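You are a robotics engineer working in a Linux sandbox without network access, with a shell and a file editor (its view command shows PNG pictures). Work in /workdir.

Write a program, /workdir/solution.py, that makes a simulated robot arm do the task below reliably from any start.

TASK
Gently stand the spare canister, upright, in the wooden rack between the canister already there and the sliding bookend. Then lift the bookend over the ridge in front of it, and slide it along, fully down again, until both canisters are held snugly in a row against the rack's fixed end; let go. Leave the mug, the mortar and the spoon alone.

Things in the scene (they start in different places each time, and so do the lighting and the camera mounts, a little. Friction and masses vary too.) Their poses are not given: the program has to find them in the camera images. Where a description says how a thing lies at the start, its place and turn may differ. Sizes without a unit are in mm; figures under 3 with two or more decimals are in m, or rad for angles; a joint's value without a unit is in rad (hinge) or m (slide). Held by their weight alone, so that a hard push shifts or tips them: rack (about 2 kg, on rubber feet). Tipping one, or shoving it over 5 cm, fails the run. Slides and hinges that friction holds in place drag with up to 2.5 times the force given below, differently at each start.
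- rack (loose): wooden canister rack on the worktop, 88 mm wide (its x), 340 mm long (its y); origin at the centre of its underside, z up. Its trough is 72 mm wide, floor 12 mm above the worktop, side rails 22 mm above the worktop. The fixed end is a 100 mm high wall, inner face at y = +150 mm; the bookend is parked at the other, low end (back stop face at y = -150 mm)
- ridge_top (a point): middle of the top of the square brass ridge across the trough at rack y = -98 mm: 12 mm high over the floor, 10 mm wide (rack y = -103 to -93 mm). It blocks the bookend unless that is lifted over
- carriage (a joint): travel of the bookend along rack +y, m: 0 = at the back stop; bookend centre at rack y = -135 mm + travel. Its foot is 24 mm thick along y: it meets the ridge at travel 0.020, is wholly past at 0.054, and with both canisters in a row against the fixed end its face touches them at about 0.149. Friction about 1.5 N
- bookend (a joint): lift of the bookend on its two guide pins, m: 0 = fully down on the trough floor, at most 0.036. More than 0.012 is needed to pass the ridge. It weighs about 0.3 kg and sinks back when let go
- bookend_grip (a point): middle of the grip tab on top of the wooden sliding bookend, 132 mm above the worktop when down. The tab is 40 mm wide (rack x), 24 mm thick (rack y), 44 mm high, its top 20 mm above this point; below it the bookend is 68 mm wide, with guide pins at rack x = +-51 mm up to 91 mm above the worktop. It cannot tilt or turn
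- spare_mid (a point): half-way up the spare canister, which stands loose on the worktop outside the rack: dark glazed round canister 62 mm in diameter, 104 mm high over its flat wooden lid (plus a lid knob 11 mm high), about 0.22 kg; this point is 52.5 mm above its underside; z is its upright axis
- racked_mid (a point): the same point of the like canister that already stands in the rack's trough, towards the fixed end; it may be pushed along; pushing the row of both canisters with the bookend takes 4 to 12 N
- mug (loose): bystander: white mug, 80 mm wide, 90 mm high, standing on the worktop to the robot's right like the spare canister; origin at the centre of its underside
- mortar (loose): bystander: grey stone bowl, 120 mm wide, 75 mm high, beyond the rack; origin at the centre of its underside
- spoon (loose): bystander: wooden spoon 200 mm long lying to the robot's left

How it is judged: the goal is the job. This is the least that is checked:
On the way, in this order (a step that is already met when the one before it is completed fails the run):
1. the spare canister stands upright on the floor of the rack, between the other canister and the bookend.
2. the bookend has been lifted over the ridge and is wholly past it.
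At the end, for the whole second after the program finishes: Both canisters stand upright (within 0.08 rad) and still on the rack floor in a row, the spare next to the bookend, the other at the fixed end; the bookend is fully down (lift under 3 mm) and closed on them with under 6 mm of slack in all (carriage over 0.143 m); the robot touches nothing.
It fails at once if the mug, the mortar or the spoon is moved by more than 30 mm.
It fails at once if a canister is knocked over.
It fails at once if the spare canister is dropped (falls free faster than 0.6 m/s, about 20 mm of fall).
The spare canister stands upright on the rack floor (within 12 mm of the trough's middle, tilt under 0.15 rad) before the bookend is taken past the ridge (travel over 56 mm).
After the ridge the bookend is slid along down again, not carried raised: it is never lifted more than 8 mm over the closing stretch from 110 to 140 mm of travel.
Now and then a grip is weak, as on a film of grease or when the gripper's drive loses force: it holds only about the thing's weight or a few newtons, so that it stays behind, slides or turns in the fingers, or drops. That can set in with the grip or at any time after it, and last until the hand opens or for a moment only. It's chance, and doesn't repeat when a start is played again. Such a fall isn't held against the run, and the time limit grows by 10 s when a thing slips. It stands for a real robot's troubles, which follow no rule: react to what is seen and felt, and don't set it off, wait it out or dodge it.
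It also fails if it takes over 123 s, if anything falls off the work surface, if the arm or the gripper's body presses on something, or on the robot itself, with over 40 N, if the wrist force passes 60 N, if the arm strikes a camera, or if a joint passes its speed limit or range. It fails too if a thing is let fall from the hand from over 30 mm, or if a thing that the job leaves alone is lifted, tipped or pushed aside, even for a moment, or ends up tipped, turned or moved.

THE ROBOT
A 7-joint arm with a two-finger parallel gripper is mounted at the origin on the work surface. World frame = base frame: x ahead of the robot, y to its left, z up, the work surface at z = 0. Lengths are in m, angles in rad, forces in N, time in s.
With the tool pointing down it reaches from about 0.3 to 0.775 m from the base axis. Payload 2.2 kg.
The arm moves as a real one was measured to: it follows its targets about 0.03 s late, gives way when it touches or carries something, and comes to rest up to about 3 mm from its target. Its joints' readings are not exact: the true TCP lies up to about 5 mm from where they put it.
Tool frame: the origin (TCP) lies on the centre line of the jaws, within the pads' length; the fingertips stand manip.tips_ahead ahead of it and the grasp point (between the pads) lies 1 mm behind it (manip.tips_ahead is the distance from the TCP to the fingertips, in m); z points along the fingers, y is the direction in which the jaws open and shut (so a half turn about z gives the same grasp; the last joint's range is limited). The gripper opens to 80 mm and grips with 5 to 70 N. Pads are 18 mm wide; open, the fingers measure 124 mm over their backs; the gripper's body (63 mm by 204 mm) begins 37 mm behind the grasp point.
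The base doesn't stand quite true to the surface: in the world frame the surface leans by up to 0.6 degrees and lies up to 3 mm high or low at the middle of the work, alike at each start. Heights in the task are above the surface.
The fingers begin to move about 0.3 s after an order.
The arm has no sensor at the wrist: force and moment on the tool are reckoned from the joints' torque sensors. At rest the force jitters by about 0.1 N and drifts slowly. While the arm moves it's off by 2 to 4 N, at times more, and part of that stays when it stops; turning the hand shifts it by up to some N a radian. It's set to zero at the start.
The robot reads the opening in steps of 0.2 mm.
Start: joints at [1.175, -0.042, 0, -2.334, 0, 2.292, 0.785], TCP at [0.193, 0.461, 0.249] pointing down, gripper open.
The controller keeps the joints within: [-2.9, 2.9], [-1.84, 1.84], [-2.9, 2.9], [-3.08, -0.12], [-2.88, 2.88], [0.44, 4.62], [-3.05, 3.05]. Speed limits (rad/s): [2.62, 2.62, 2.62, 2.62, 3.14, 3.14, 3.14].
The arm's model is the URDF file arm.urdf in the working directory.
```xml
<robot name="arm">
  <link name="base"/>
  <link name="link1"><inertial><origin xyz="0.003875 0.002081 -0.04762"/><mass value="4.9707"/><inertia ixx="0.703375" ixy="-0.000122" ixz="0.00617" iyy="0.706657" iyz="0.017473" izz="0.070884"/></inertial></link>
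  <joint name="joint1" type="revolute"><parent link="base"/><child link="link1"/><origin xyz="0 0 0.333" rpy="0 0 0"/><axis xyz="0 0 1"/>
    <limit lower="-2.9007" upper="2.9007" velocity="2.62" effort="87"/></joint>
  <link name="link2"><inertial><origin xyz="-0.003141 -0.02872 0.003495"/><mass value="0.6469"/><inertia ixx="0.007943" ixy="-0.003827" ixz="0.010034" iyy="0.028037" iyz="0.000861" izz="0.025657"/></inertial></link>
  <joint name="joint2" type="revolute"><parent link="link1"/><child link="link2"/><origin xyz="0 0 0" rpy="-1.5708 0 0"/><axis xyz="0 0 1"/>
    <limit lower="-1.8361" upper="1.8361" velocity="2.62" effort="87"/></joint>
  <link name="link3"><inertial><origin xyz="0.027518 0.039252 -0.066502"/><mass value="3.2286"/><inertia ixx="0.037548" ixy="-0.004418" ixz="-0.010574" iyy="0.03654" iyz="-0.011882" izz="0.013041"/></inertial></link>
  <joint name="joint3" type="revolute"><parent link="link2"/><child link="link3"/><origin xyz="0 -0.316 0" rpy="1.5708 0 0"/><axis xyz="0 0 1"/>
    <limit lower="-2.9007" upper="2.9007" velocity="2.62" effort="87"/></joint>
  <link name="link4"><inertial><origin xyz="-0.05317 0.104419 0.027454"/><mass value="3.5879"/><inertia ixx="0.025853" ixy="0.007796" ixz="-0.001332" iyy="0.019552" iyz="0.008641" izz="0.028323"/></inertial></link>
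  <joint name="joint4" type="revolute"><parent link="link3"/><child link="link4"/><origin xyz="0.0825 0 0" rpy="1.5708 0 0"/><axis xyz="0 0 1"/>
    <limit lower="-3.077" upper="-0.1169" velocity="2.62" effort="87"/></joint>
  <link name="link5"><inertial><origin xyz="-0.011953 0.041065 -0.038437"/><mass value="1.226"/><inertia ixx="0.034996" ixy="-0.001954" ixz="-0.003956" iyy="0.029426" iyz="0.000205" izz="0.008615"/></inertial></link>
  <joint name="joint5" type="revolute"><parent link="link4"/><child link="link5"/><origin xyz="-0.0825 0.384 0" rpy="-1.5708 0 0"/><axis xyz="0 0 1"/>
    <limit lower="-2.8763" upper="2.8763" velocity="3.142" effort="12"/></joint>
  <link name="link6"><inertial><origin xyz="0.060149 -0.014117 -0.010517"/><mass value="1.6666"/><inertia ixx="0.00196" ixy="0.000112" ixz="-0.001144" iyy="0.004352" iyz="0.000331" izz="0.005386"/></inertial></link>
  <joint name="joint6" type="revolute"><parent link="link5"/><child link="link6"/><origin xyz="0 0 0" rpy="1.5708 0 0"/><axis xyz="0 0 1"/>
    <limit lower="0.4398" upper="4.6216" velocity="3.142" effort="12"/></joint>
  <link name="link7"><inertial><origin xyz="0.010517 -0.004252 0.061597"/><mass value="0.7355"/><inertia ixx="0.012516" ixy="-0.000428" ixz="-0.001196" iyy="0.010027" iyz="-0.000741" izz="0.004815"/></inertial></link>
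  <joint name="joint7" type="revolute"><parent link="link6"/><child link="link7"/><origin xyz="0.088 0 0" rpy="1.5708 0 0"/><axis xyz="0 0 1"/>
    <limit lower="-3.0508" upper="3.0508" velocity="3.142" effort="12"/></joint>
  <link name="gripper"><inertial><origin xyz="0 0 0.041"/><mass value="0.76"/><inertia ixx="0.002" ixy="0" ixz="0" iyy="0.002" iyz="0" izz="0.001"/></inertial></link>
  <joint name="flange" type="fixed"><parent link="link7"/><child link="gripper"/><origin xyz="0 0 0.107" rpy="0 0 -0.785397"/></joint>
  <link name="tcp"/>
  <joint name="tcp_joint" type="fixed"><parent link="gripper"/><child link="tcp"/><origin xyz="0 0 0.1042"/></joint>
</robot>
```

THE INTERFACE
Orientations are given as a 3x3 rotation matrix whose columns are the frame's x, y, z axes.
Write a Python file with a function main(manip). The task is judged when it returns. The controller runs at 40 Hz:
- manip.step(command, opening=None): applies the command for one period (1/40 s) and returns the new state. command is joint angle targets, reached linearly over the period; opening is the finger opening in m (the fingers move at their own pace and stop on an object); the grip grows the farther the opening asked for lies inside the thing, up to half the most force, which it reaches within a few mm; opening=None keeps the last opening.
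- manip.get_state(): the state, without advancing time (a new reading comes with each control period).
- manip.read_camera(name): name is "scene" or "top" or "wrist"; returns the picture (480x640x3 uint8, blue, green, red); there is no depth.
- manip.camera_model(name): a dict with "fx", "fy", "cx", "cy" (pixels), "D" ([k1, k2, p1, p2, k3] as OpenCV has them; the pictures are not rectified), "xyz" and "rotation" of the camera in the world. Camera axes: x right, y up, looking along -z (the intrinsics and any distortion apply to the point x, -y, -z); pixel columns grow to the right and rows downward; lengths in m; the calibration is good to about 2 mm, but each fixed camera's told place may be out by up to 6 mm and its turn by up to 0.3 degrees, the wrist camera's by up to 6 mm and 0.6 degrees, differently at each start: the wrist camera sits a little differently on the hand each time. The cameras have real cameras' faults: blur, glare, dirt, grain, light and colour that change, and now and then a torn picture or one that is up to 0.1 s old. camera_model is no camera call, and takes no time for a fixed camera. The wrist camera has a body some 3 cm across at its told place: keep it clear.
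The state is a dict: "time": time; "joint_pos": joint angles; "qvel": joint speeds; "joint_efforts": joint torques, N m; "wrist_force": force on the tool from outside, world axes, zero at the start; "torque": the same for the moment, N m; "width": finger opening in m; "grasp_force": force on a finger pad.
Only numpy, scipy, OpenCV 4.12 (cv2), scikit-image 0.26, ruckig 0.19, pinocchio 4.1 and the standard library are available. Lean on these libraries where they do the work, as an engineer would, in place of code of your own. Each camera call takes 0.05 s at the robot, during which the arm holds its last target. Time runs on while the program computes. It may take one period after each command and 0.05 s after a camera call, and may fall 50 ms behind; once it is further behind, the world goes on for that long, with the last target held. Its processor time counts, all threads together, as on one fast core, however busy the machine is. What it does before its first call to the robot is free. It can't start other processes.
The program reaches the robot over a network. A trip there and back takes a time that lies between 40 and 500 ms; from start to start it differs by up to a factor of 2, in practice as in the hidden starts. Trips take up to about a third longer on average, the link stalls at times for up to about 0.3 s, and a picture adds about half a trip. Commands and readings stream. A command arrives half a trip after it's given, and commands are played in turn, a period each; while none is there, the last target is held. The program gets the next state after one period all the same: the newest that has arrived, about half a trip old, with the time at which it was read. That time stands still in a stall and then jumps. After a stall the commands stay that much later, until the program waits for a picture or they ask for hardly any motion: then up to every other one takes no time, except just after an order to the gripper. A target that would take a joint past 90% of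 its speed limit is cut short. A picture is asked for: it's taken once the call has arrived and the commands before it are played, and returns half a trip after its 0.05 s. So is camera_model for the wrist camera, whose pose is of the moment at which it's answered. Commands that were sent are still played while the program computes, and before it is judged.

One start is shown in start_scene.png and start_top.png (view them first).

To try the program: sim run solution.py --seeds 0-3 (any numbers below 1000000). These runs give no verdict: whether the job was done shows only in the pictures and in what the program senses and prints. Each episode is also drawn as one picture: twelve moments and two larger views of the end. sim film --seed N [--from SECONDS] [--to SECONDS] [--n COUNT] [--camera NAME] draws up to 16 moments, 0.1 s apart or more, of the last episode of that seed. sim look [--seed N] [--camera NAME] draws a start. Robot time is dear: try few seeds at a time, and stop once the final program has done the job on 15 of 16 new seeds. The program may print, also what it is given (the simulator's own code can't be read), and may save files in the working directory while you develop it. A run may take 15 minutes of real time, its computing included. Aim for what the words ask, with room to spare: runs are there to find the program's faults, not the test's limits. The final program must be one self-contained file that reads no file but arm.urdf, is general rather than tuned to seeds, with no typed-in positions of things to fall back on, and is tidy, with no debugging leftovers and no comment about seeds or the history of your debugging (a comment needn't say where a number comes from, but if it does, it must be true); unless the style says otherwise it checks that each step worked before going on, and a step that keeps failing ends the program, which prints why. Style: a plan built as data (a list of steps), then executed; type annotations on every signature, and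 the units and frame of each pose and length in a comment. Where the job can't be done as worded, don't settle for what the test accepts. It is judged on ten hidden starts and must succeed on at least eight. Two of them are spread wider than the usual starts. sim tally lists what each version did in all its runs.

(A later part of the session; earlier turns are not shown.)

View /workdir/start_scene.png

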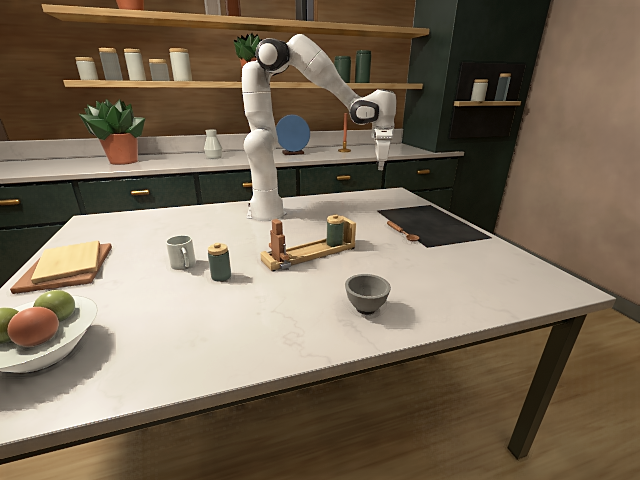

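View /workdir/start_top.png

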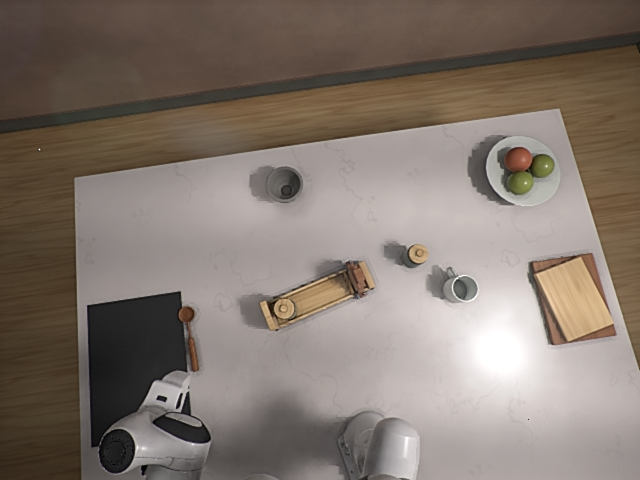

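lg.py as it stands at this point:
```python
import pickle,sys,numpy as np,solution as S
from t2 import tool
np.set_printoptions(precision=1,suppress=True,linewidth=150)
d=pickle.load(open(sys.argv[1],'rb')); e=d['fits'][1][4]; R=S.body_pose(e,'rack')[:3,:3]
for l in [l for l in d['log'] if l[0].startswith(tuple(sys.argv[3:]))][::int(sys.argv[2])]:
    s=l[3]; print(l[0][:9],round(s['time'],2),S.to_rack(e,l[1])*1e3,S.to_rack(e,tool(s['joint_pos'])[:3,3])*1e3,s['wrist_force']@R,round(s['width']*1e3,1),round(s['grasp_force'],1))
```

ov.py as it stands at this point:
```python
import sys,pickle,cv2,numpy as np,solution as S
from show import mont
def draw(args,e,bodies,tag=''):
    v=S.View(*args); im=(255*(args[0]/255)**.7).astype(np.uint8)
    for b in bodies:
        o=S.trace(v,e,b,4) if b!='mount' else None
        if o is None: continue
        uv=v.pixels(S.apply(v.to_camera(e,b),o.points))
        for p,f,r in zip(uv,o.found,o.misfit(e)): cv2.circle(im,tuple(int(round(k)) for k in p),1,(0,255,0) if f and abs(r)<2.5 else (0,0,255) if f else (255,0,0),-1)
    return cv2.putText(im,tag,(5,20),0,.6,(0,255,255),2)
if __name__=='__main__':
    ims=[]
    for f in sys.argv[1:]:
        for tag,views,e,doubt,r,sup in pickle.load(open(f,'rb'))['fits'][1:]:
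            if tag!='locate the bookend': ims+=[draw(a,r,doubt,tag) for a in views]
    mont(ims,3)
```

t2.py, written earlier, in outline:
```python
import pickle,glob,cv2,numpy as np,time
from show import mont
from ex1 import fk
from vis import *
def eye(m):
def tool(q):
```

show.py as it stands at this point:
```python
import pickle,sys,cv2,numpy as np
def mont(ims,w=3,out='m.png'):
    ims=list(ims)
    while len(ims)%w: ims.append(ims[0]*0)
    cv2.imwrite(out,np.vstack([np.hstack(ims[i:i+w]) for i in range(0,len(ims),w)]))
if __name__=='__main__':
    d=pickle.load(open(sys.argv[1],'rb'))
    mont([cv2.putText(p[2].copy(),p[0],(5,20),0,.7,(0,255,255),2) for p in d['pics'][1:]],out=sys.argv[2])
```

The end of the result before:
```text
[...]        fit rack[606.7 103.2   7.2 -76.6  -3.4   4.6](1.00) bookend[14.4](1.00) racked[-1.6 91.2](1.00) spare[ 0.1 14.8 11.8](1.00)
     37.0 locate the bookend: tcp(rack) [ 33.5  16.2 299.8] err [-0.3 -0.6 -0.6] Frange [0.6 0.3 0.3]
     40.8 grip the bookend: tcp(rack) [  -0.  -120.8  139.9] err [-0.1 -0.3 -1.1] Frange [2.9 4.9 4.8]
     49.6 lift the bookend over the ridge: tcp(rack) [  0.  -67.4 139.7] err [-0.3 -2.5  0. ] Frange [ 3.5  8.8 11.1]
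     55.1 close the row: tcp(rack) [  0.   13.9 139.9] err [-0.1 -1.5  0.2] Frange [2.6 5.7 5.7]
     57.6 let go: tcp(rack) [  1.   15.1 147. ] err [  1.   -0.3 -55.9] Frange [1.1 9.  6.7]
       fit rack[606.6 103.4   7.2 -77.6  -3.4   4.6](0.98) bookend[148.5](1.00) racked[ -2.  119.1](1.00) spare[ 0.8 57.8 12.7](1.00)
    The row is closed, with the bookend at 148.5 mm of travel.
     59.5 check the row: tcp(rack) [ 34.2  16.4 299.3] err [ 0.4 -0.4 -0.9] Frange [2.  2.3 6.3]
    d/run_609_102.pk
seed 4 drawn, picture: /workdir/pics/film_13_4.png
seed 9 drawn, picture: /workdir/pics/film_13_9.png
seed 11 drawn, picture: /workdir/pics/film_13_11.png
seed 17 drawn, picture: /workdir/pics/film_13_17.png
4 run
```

```bash
cd /workdir; python3 lg.py d/run_618_86.pk 7 close let; python3 ov.py d/run_618_86.pk d/run_488_5.pk
```

View /workdir/m.png

View /workdir/pics/film_13_4.png

```text
close the 47.67 [  0.2 -63.3 140.5] [  0.8 -65.8 140.5] [-0.4  1.3  5.7] 23.9 34.9
close the 47.78 [  0.2 -62.  140.5] [  0.8 -65.8 140.5] [-0.3  1.3  5.7] 23.9 35.0
close the 47.96 [  0.2 -56.9 140.5] [  0.8 -65.8 140.5] [-0.4  1.4  5.5] 23.9 34.9
close the 48.18 [  0.2 -50.8 140.5] [  0.8 -65.8 140.6] [-0.2  1.4  4. ] 23.9 34.9
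close the 48.26 [  0.2 -44.7 140.5] [  0.8 -65.8 140.6] [-0.2  1.4  4. ] 23.9 35.0
close the 48.58 [  0.1 -38.5 140.5] [  0.6 -63.6 140.7] [3.  0.3 1.2] 23.9 35.0
close the 48.6 [  0.1 -32.4 140.5] [  0.6 -63.1 140.7] [2.6 0.2 1.4] 23.9 35.0
close the 48.8 [  0.1 -26.3 140.5] [  0.7 -55.2 140.7] [1.7 1.1 1.1] 23.9 35.0
close the 48.96 [  0.1 -20.2 140.5] [  0.7 -50.  140.8] [ 2.1 -0.3  1.9] 23.9 35.0
close the 49.29 [  0.  -14.  140.5] [  0.7 -40.6 140.9] [2.8 0.4 1.4] 23.9 35.0
close the 49.46 [  0.   -7.9 140.5] [  0.8 -34.2 140.9] [ 2.7 -0.3  2.6] 23.9 35.0
close the 49.63 [ -0.   -1.8 140.5] [  0.8 -28.6 141. ] [ 2.4 -0.7  1.6] 23.9 35.0
close the 49.77 [ -0.    4.3 140.5] [  0.8 -24.1 141. ] [ 2.4 -0.5  2. ] 23.9 35.0
close the 49.92 [ -0.   10.4 140.5] [  0.9 -18.5 141.1] [ 2.5 -0.8  1.7] 23.9 35.0
close the 50.17 [ -0.1  14.7 140.5] [  0.9 -10.4 141.1] [ 2.  -1.4  2. ] 23.9 35.0
close the 50.34 [ -0.1  15.4 140.5] [  1.   -4.4 141.2] [ 2.8 -1.   1.3] 23.9 35.0
close the 50.47 [ -0.1  15.4 140.5] [  1.    0.1 141.3] [ 3.  -0.5  1. ] 23.9 35.0
close the 51.16 [ -0.1  15.4 140.5] [  1.1  12.2 141.4] [ 3.8 -0.4  1. ] 23.9 35.0
close the 51.29 [ -0.1  16.2 140.5] [  1.1  12.2 141.4] [ 3.8 -0.3  0.9] 23.9 35.0
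close the 51.45 [ -0.1  18.5 140.5] [  1.1  12.2 141.4] [ 3.8 -0.3  0.8] 23.9 35.0
close the 51.73 [ -0.1  20.8 140.5] [  1.1  12.2 141.4] [ 3.9 -0.4  1. ] 23.9 35.0
close the 51.9 [ -0.1  21.5 140.5] [  1.1  12.4 141.4] [ 3.7 -1.   1.3] 23.9 34.9
close the 52.02 [ -0.1  21.5 140.5] [  1.1  13.5 141.4] [ 2.9 -4.4  2.8] 23.9 35.0
close the 52.27 [ -0.1  21.5 140.5] [  1.2  13.7 141.4] [ 1.7 -6.4  2.9] 23.9 34.9
close the 52.89 [ -0.1  20.7 140.5] [  1.   15.3 141.4] [ 1.8 -5.1  2.6] 23.9 34.9
close the 53.0 [ -0.1  17.9 140.5] [  1.   15.3 141.4] [ 1.7 -5.   2.5] 23.9 34.9
close the 53.24 [ -0.1  16.8 140.5] [  1.   15.3 141.4] [ 1.6 -5.   2.6] 23.9 34.9
let go 53.46 [ -0.1  16.8 140.5] [  1.   15.3 141.4] [ 1.7 -4.3  2.6] 23.9 34.9
let go 54.24 [ -0.1  16.8 140.5] [  1.1  15.  141.4] [0.9 0.4 2.9] 23.9 34.9
let go 54.41 [ -0.1  16.8 140.5] [  1.1  15.  141.4] [0.9 0.3 2.8] 23.9 34.9
let go 54.53 [ -0.1  16.8 140.5] [  1.   15.  141.4] [0.9 0.3 2.9] 23.9 34.9
let go 54.8 [ -0.1  16.8 140.5] [  1.1  15.  141.4] [0.9 0.4 3. ] 23.9 34.9
let go 54.98 [ -0.1  16.8 140.5] [  1.1  15.  141.4] [0.8 0.4 3. ] 23.9 34.9
let go 55.13 [ -0.1  16.8 140.5] [  1.   15.  141.4] [0.8 0.5 2.8] 23.9 34.9
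let go 55.33 [ -0.1  16.8 140.5] [ -0.5  16.2 140.1] [ 0.6  3.5 -0.7] 35.3 0.0
let go 55.51 [ -0.1  16.8 141.8] [ -0.4  16.3 140.2] [ 0.3  3.4 -0.6] 41.7 0.0
let go 55.66 [ -0.1  16.5 162.6] [ -0.4  16.3 140.2] [ 0.4  3.3 -0.6] 41.9 0.0
let go 55.75 [ -0.2  16.1 197.1] [ -0.4  16.3 140.2] [ 0.6  3.4 -0.5] 41.9 0.0
let go 56.03 [ -0.3  15.9 211.4] [ -0.1  16.5 140.9] [ 0.4  3.8 -2.3] 41.9 0.0
```

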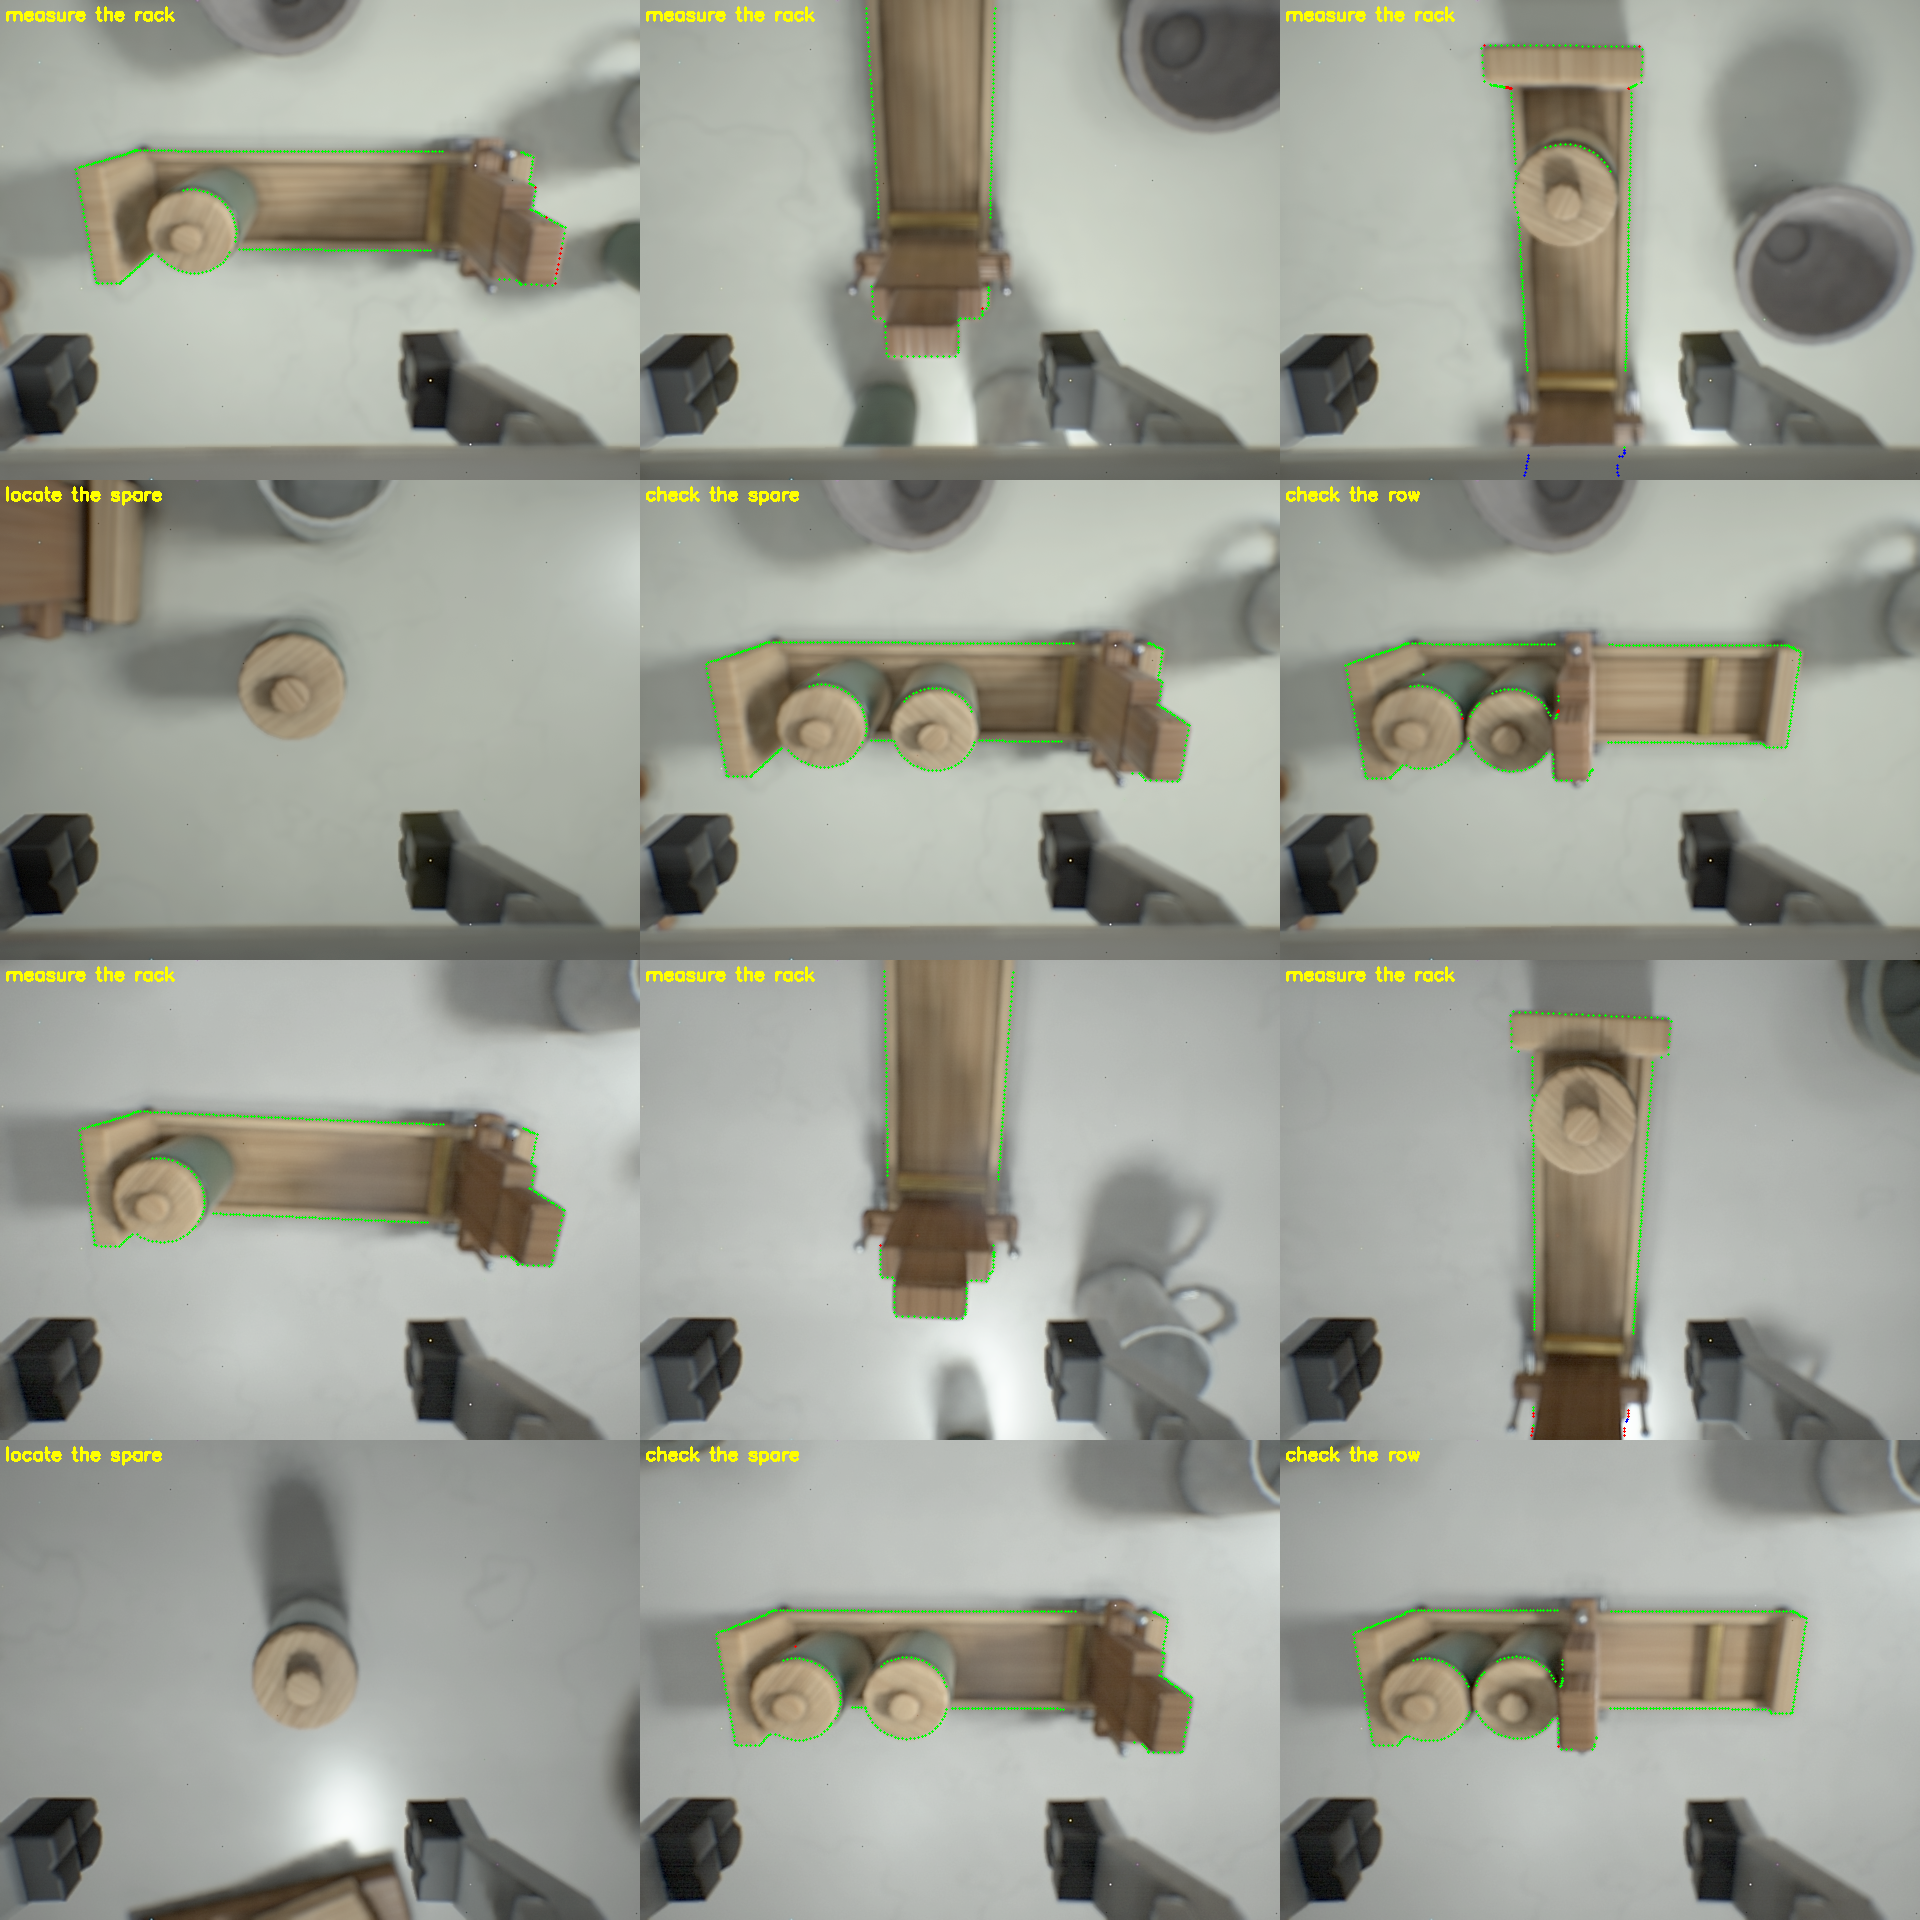

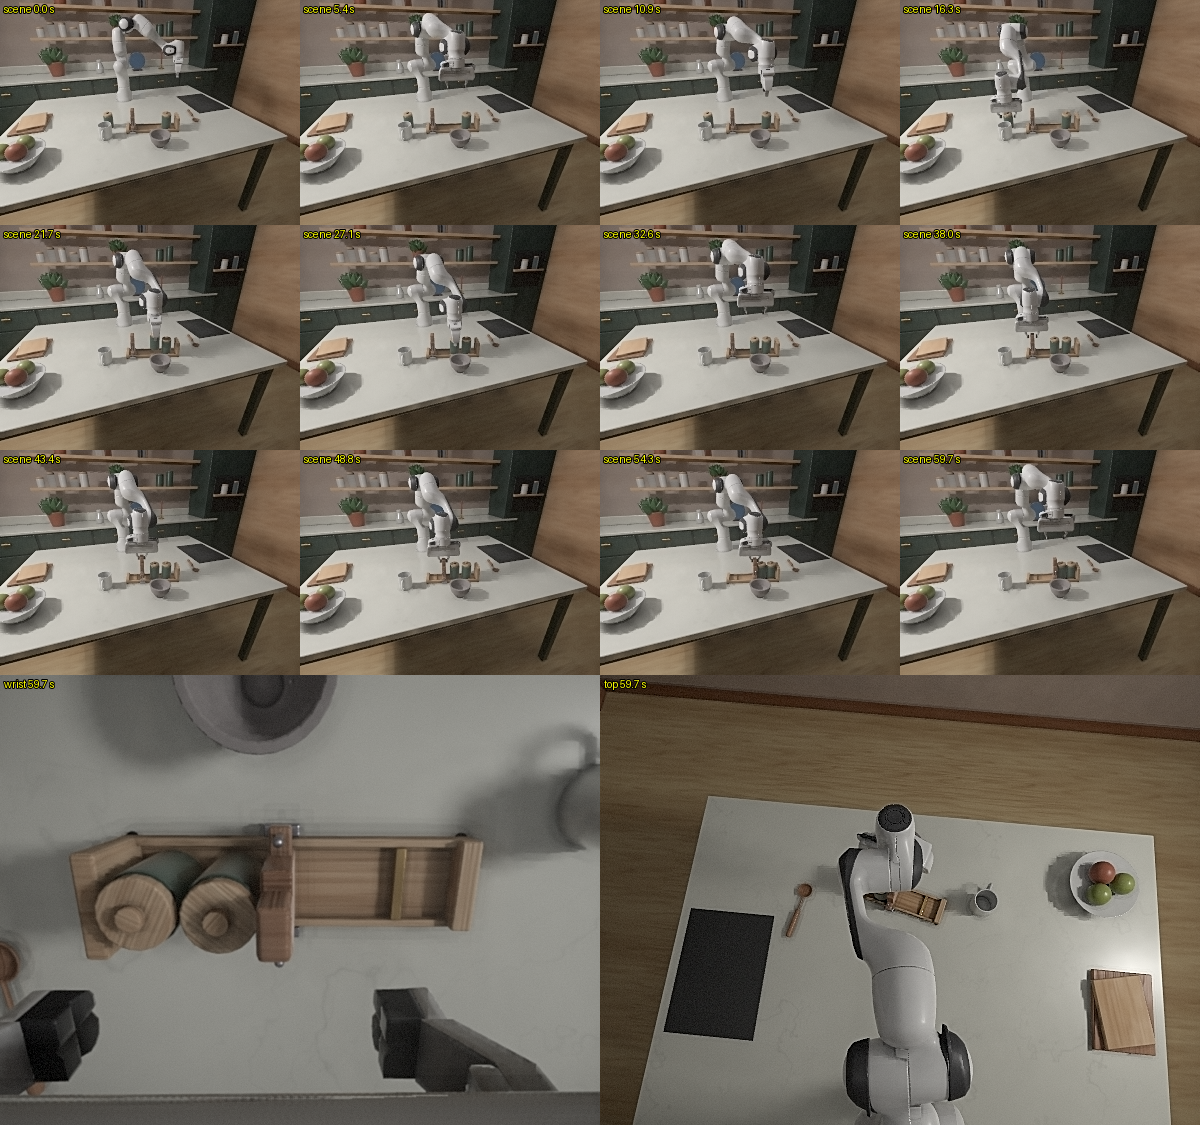

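```bash
cd /workdir; cat > t6.py <<'E'
import pickle,glob,numpy as np,cv2,solution as S
from t2 import tool
from show import mont
np.set_printoptions(precision=1,suppress=True,linewidth=200)
R=[]
for f,dz in(('d/ex2_5480.pk',-.0018),('d/ex2_4400.pk',.0005)):
    d=pickle.load(open(f,'rb')); eye=np.linalg.solve(tool(d['q0']),S.told_pose(d['wm'])); A=[(p[2],d['wm'],eye,tool(p[3]['joint_pos'])) for p in d['pics'][1:4]]
    e=d['E']['rack']; e={**e,'bookend':e['bookend'][:1],'spare':e['spare'][:3]}
    e,_=S.fit([S.View(*a) for a in A],e,{"rack": (0.01, 0.01, 0.005, 0.05, 0.007, 0.007), "bookend": (0.005,),"racked": (0.003, 0.01), "mount": (0.004, 0.004, 0, 0.007, 0.007, 0.007)})
    dz=e['rack'][2]-.0044; e['mount'][2]=dz; R.append((A,e))
for f in glob.glob('d/run*'):
    x=pickle.load(open(f,'rb'))['fits'][1]; e=x[4]; e['mount'][2]=e['rack'][2]-.0044; R.append((x[1],e))
ims=[]
for A,e in R:
    v=S.View(*A[0]); F=v.to_camera(e,'tool'); print(e['mount']*1e3)
    row=[]
    for side in(-1,1):
        xs=np.arange(-.012,.0091,.002); P=np.c_[xs,xs*0+side*.04,xs*0+.007]; uv=v.pixels(S.apply(F,P)); n=np.tile([-side,0.],(len(uv),1))
        seen,fd=S.find_edges(-v.grey,uv,n,12); print('   ',side,((seen-uv)*n).sum(1),end='')
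        X,Y=np.meshgrid(np.arange(.016,-.024,-.000125),side*.04+np.arange(-.015,.015,.000125),indexing='ij'); g=v.pixels(S.apply(F,np.dstack([X,Y,X*0+.007]))).astype(np.float32)
        im=cv2.remap(A[0][0],g,None,1); im=(255*(im/255)**.6).astype(np.uint8); im[:,120]=(0,0,255); im[[56,128,200]]=(0,0,255); row.append(im)
    print(); ims.append(np.hstack(row))
mont(ims,4)
E
python3 t6.py
```

View /workdir/m.png

```text
[ 5.  -0.2 -1.2  2.3  0.2 -9.7]
    -1 [-10.9  -5.9  -2.6   0.1   1.5   1.8  -0.2  -1.1   1.7   1.8   8. ]    1 [-5.1 -3.4 -2.  -1.2 -0.5 -0.3 -2.7 -2.  -0.3 -0.5  0. ]
[ 0.2 -0.4  1.2  3.5  7.6 -2.8]
    -1 [-12.3  -7.3  -3.6  -1.    0.4   0.9  -3.3  -2.3   0.5   0.2  -2. ]    1 [-6.7 -4.7 -3.1 -2.  -1.4 -1.3 -4.4 -2.8 -1.2 -1.  -0.2]
[ 2.7  4.9 -1.8  4.9  2.8 -1.8]
    -1 [-10.6  -6.8  -3.7  -2.1  -1.5  -4.3  -5.9  -2.   -1.9  -4.6  12.3]    1 [-5.6 -4.2 -3.5 -2.7 -2.4 -3.7 -4.3 -2.7 -2.3 -1.9  5.3]
[-0.1  1.1 -5.8 -0.4 -0.7 -4.1]
    -1 [-8.  -3.8 -0.6  1.2  2.3  1.8 -2.3  0.8  1.7  0.9 -0.1]    1 [-6.  -4.2 -3.  -2.1 -1.6 -1.5 -3.9 -3.  -1.3 -1.7 -1.5]
[ -2.1   1.7   3.2  -2.6  -1.7 -11.3]
    -1 [-13.   -8.1  -4.   -0.6   1.3   2.   -1.7  -2.3   1.1   1.   -1.1]    1 [-5.4 -3.2 -1.4 -0.5  0.1  0.5 -1.7 -2.3  0.3  0.4  0.9]
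[ 3.2 -1.4  1.   4.3  6.8 -0.5]
    -1 [-6.  -1.9  1.3  3.6  4.9  5.1  0.3  2.9  4.5  4.   1.9]    1 [-7.1 -5.2 -3.7 -2.7 -2.1 -2.  -4.9 -3.4 -1.9 -2.1 -1.8]
[ 1.1 -1.5  0.9 -2.7 -0.9 -5.5]
    -1 [-10.4  -5.8  -2.3   0.1   1.4   1.3  -3.   -0.4   1.2   0.3 -11.1]    1 [-5.2 -3.3 -1.7 -0.8 -0.1 -0.1 -3.  -1.4  0.1 -0.2  0.6]
[ 5.3 -0.3 -3.   3.9 -4.8 -6.6]
    -1 [-10.   -5.5  -2.3   0.1   1.5   1.9  -1.7  -1.4   1.3   1.1  -0.9]    1 [-4.  -2.3 -1.  -0.3  0.2  0.5 -2.1 -1.1  0.6  0.2  0.7]
```

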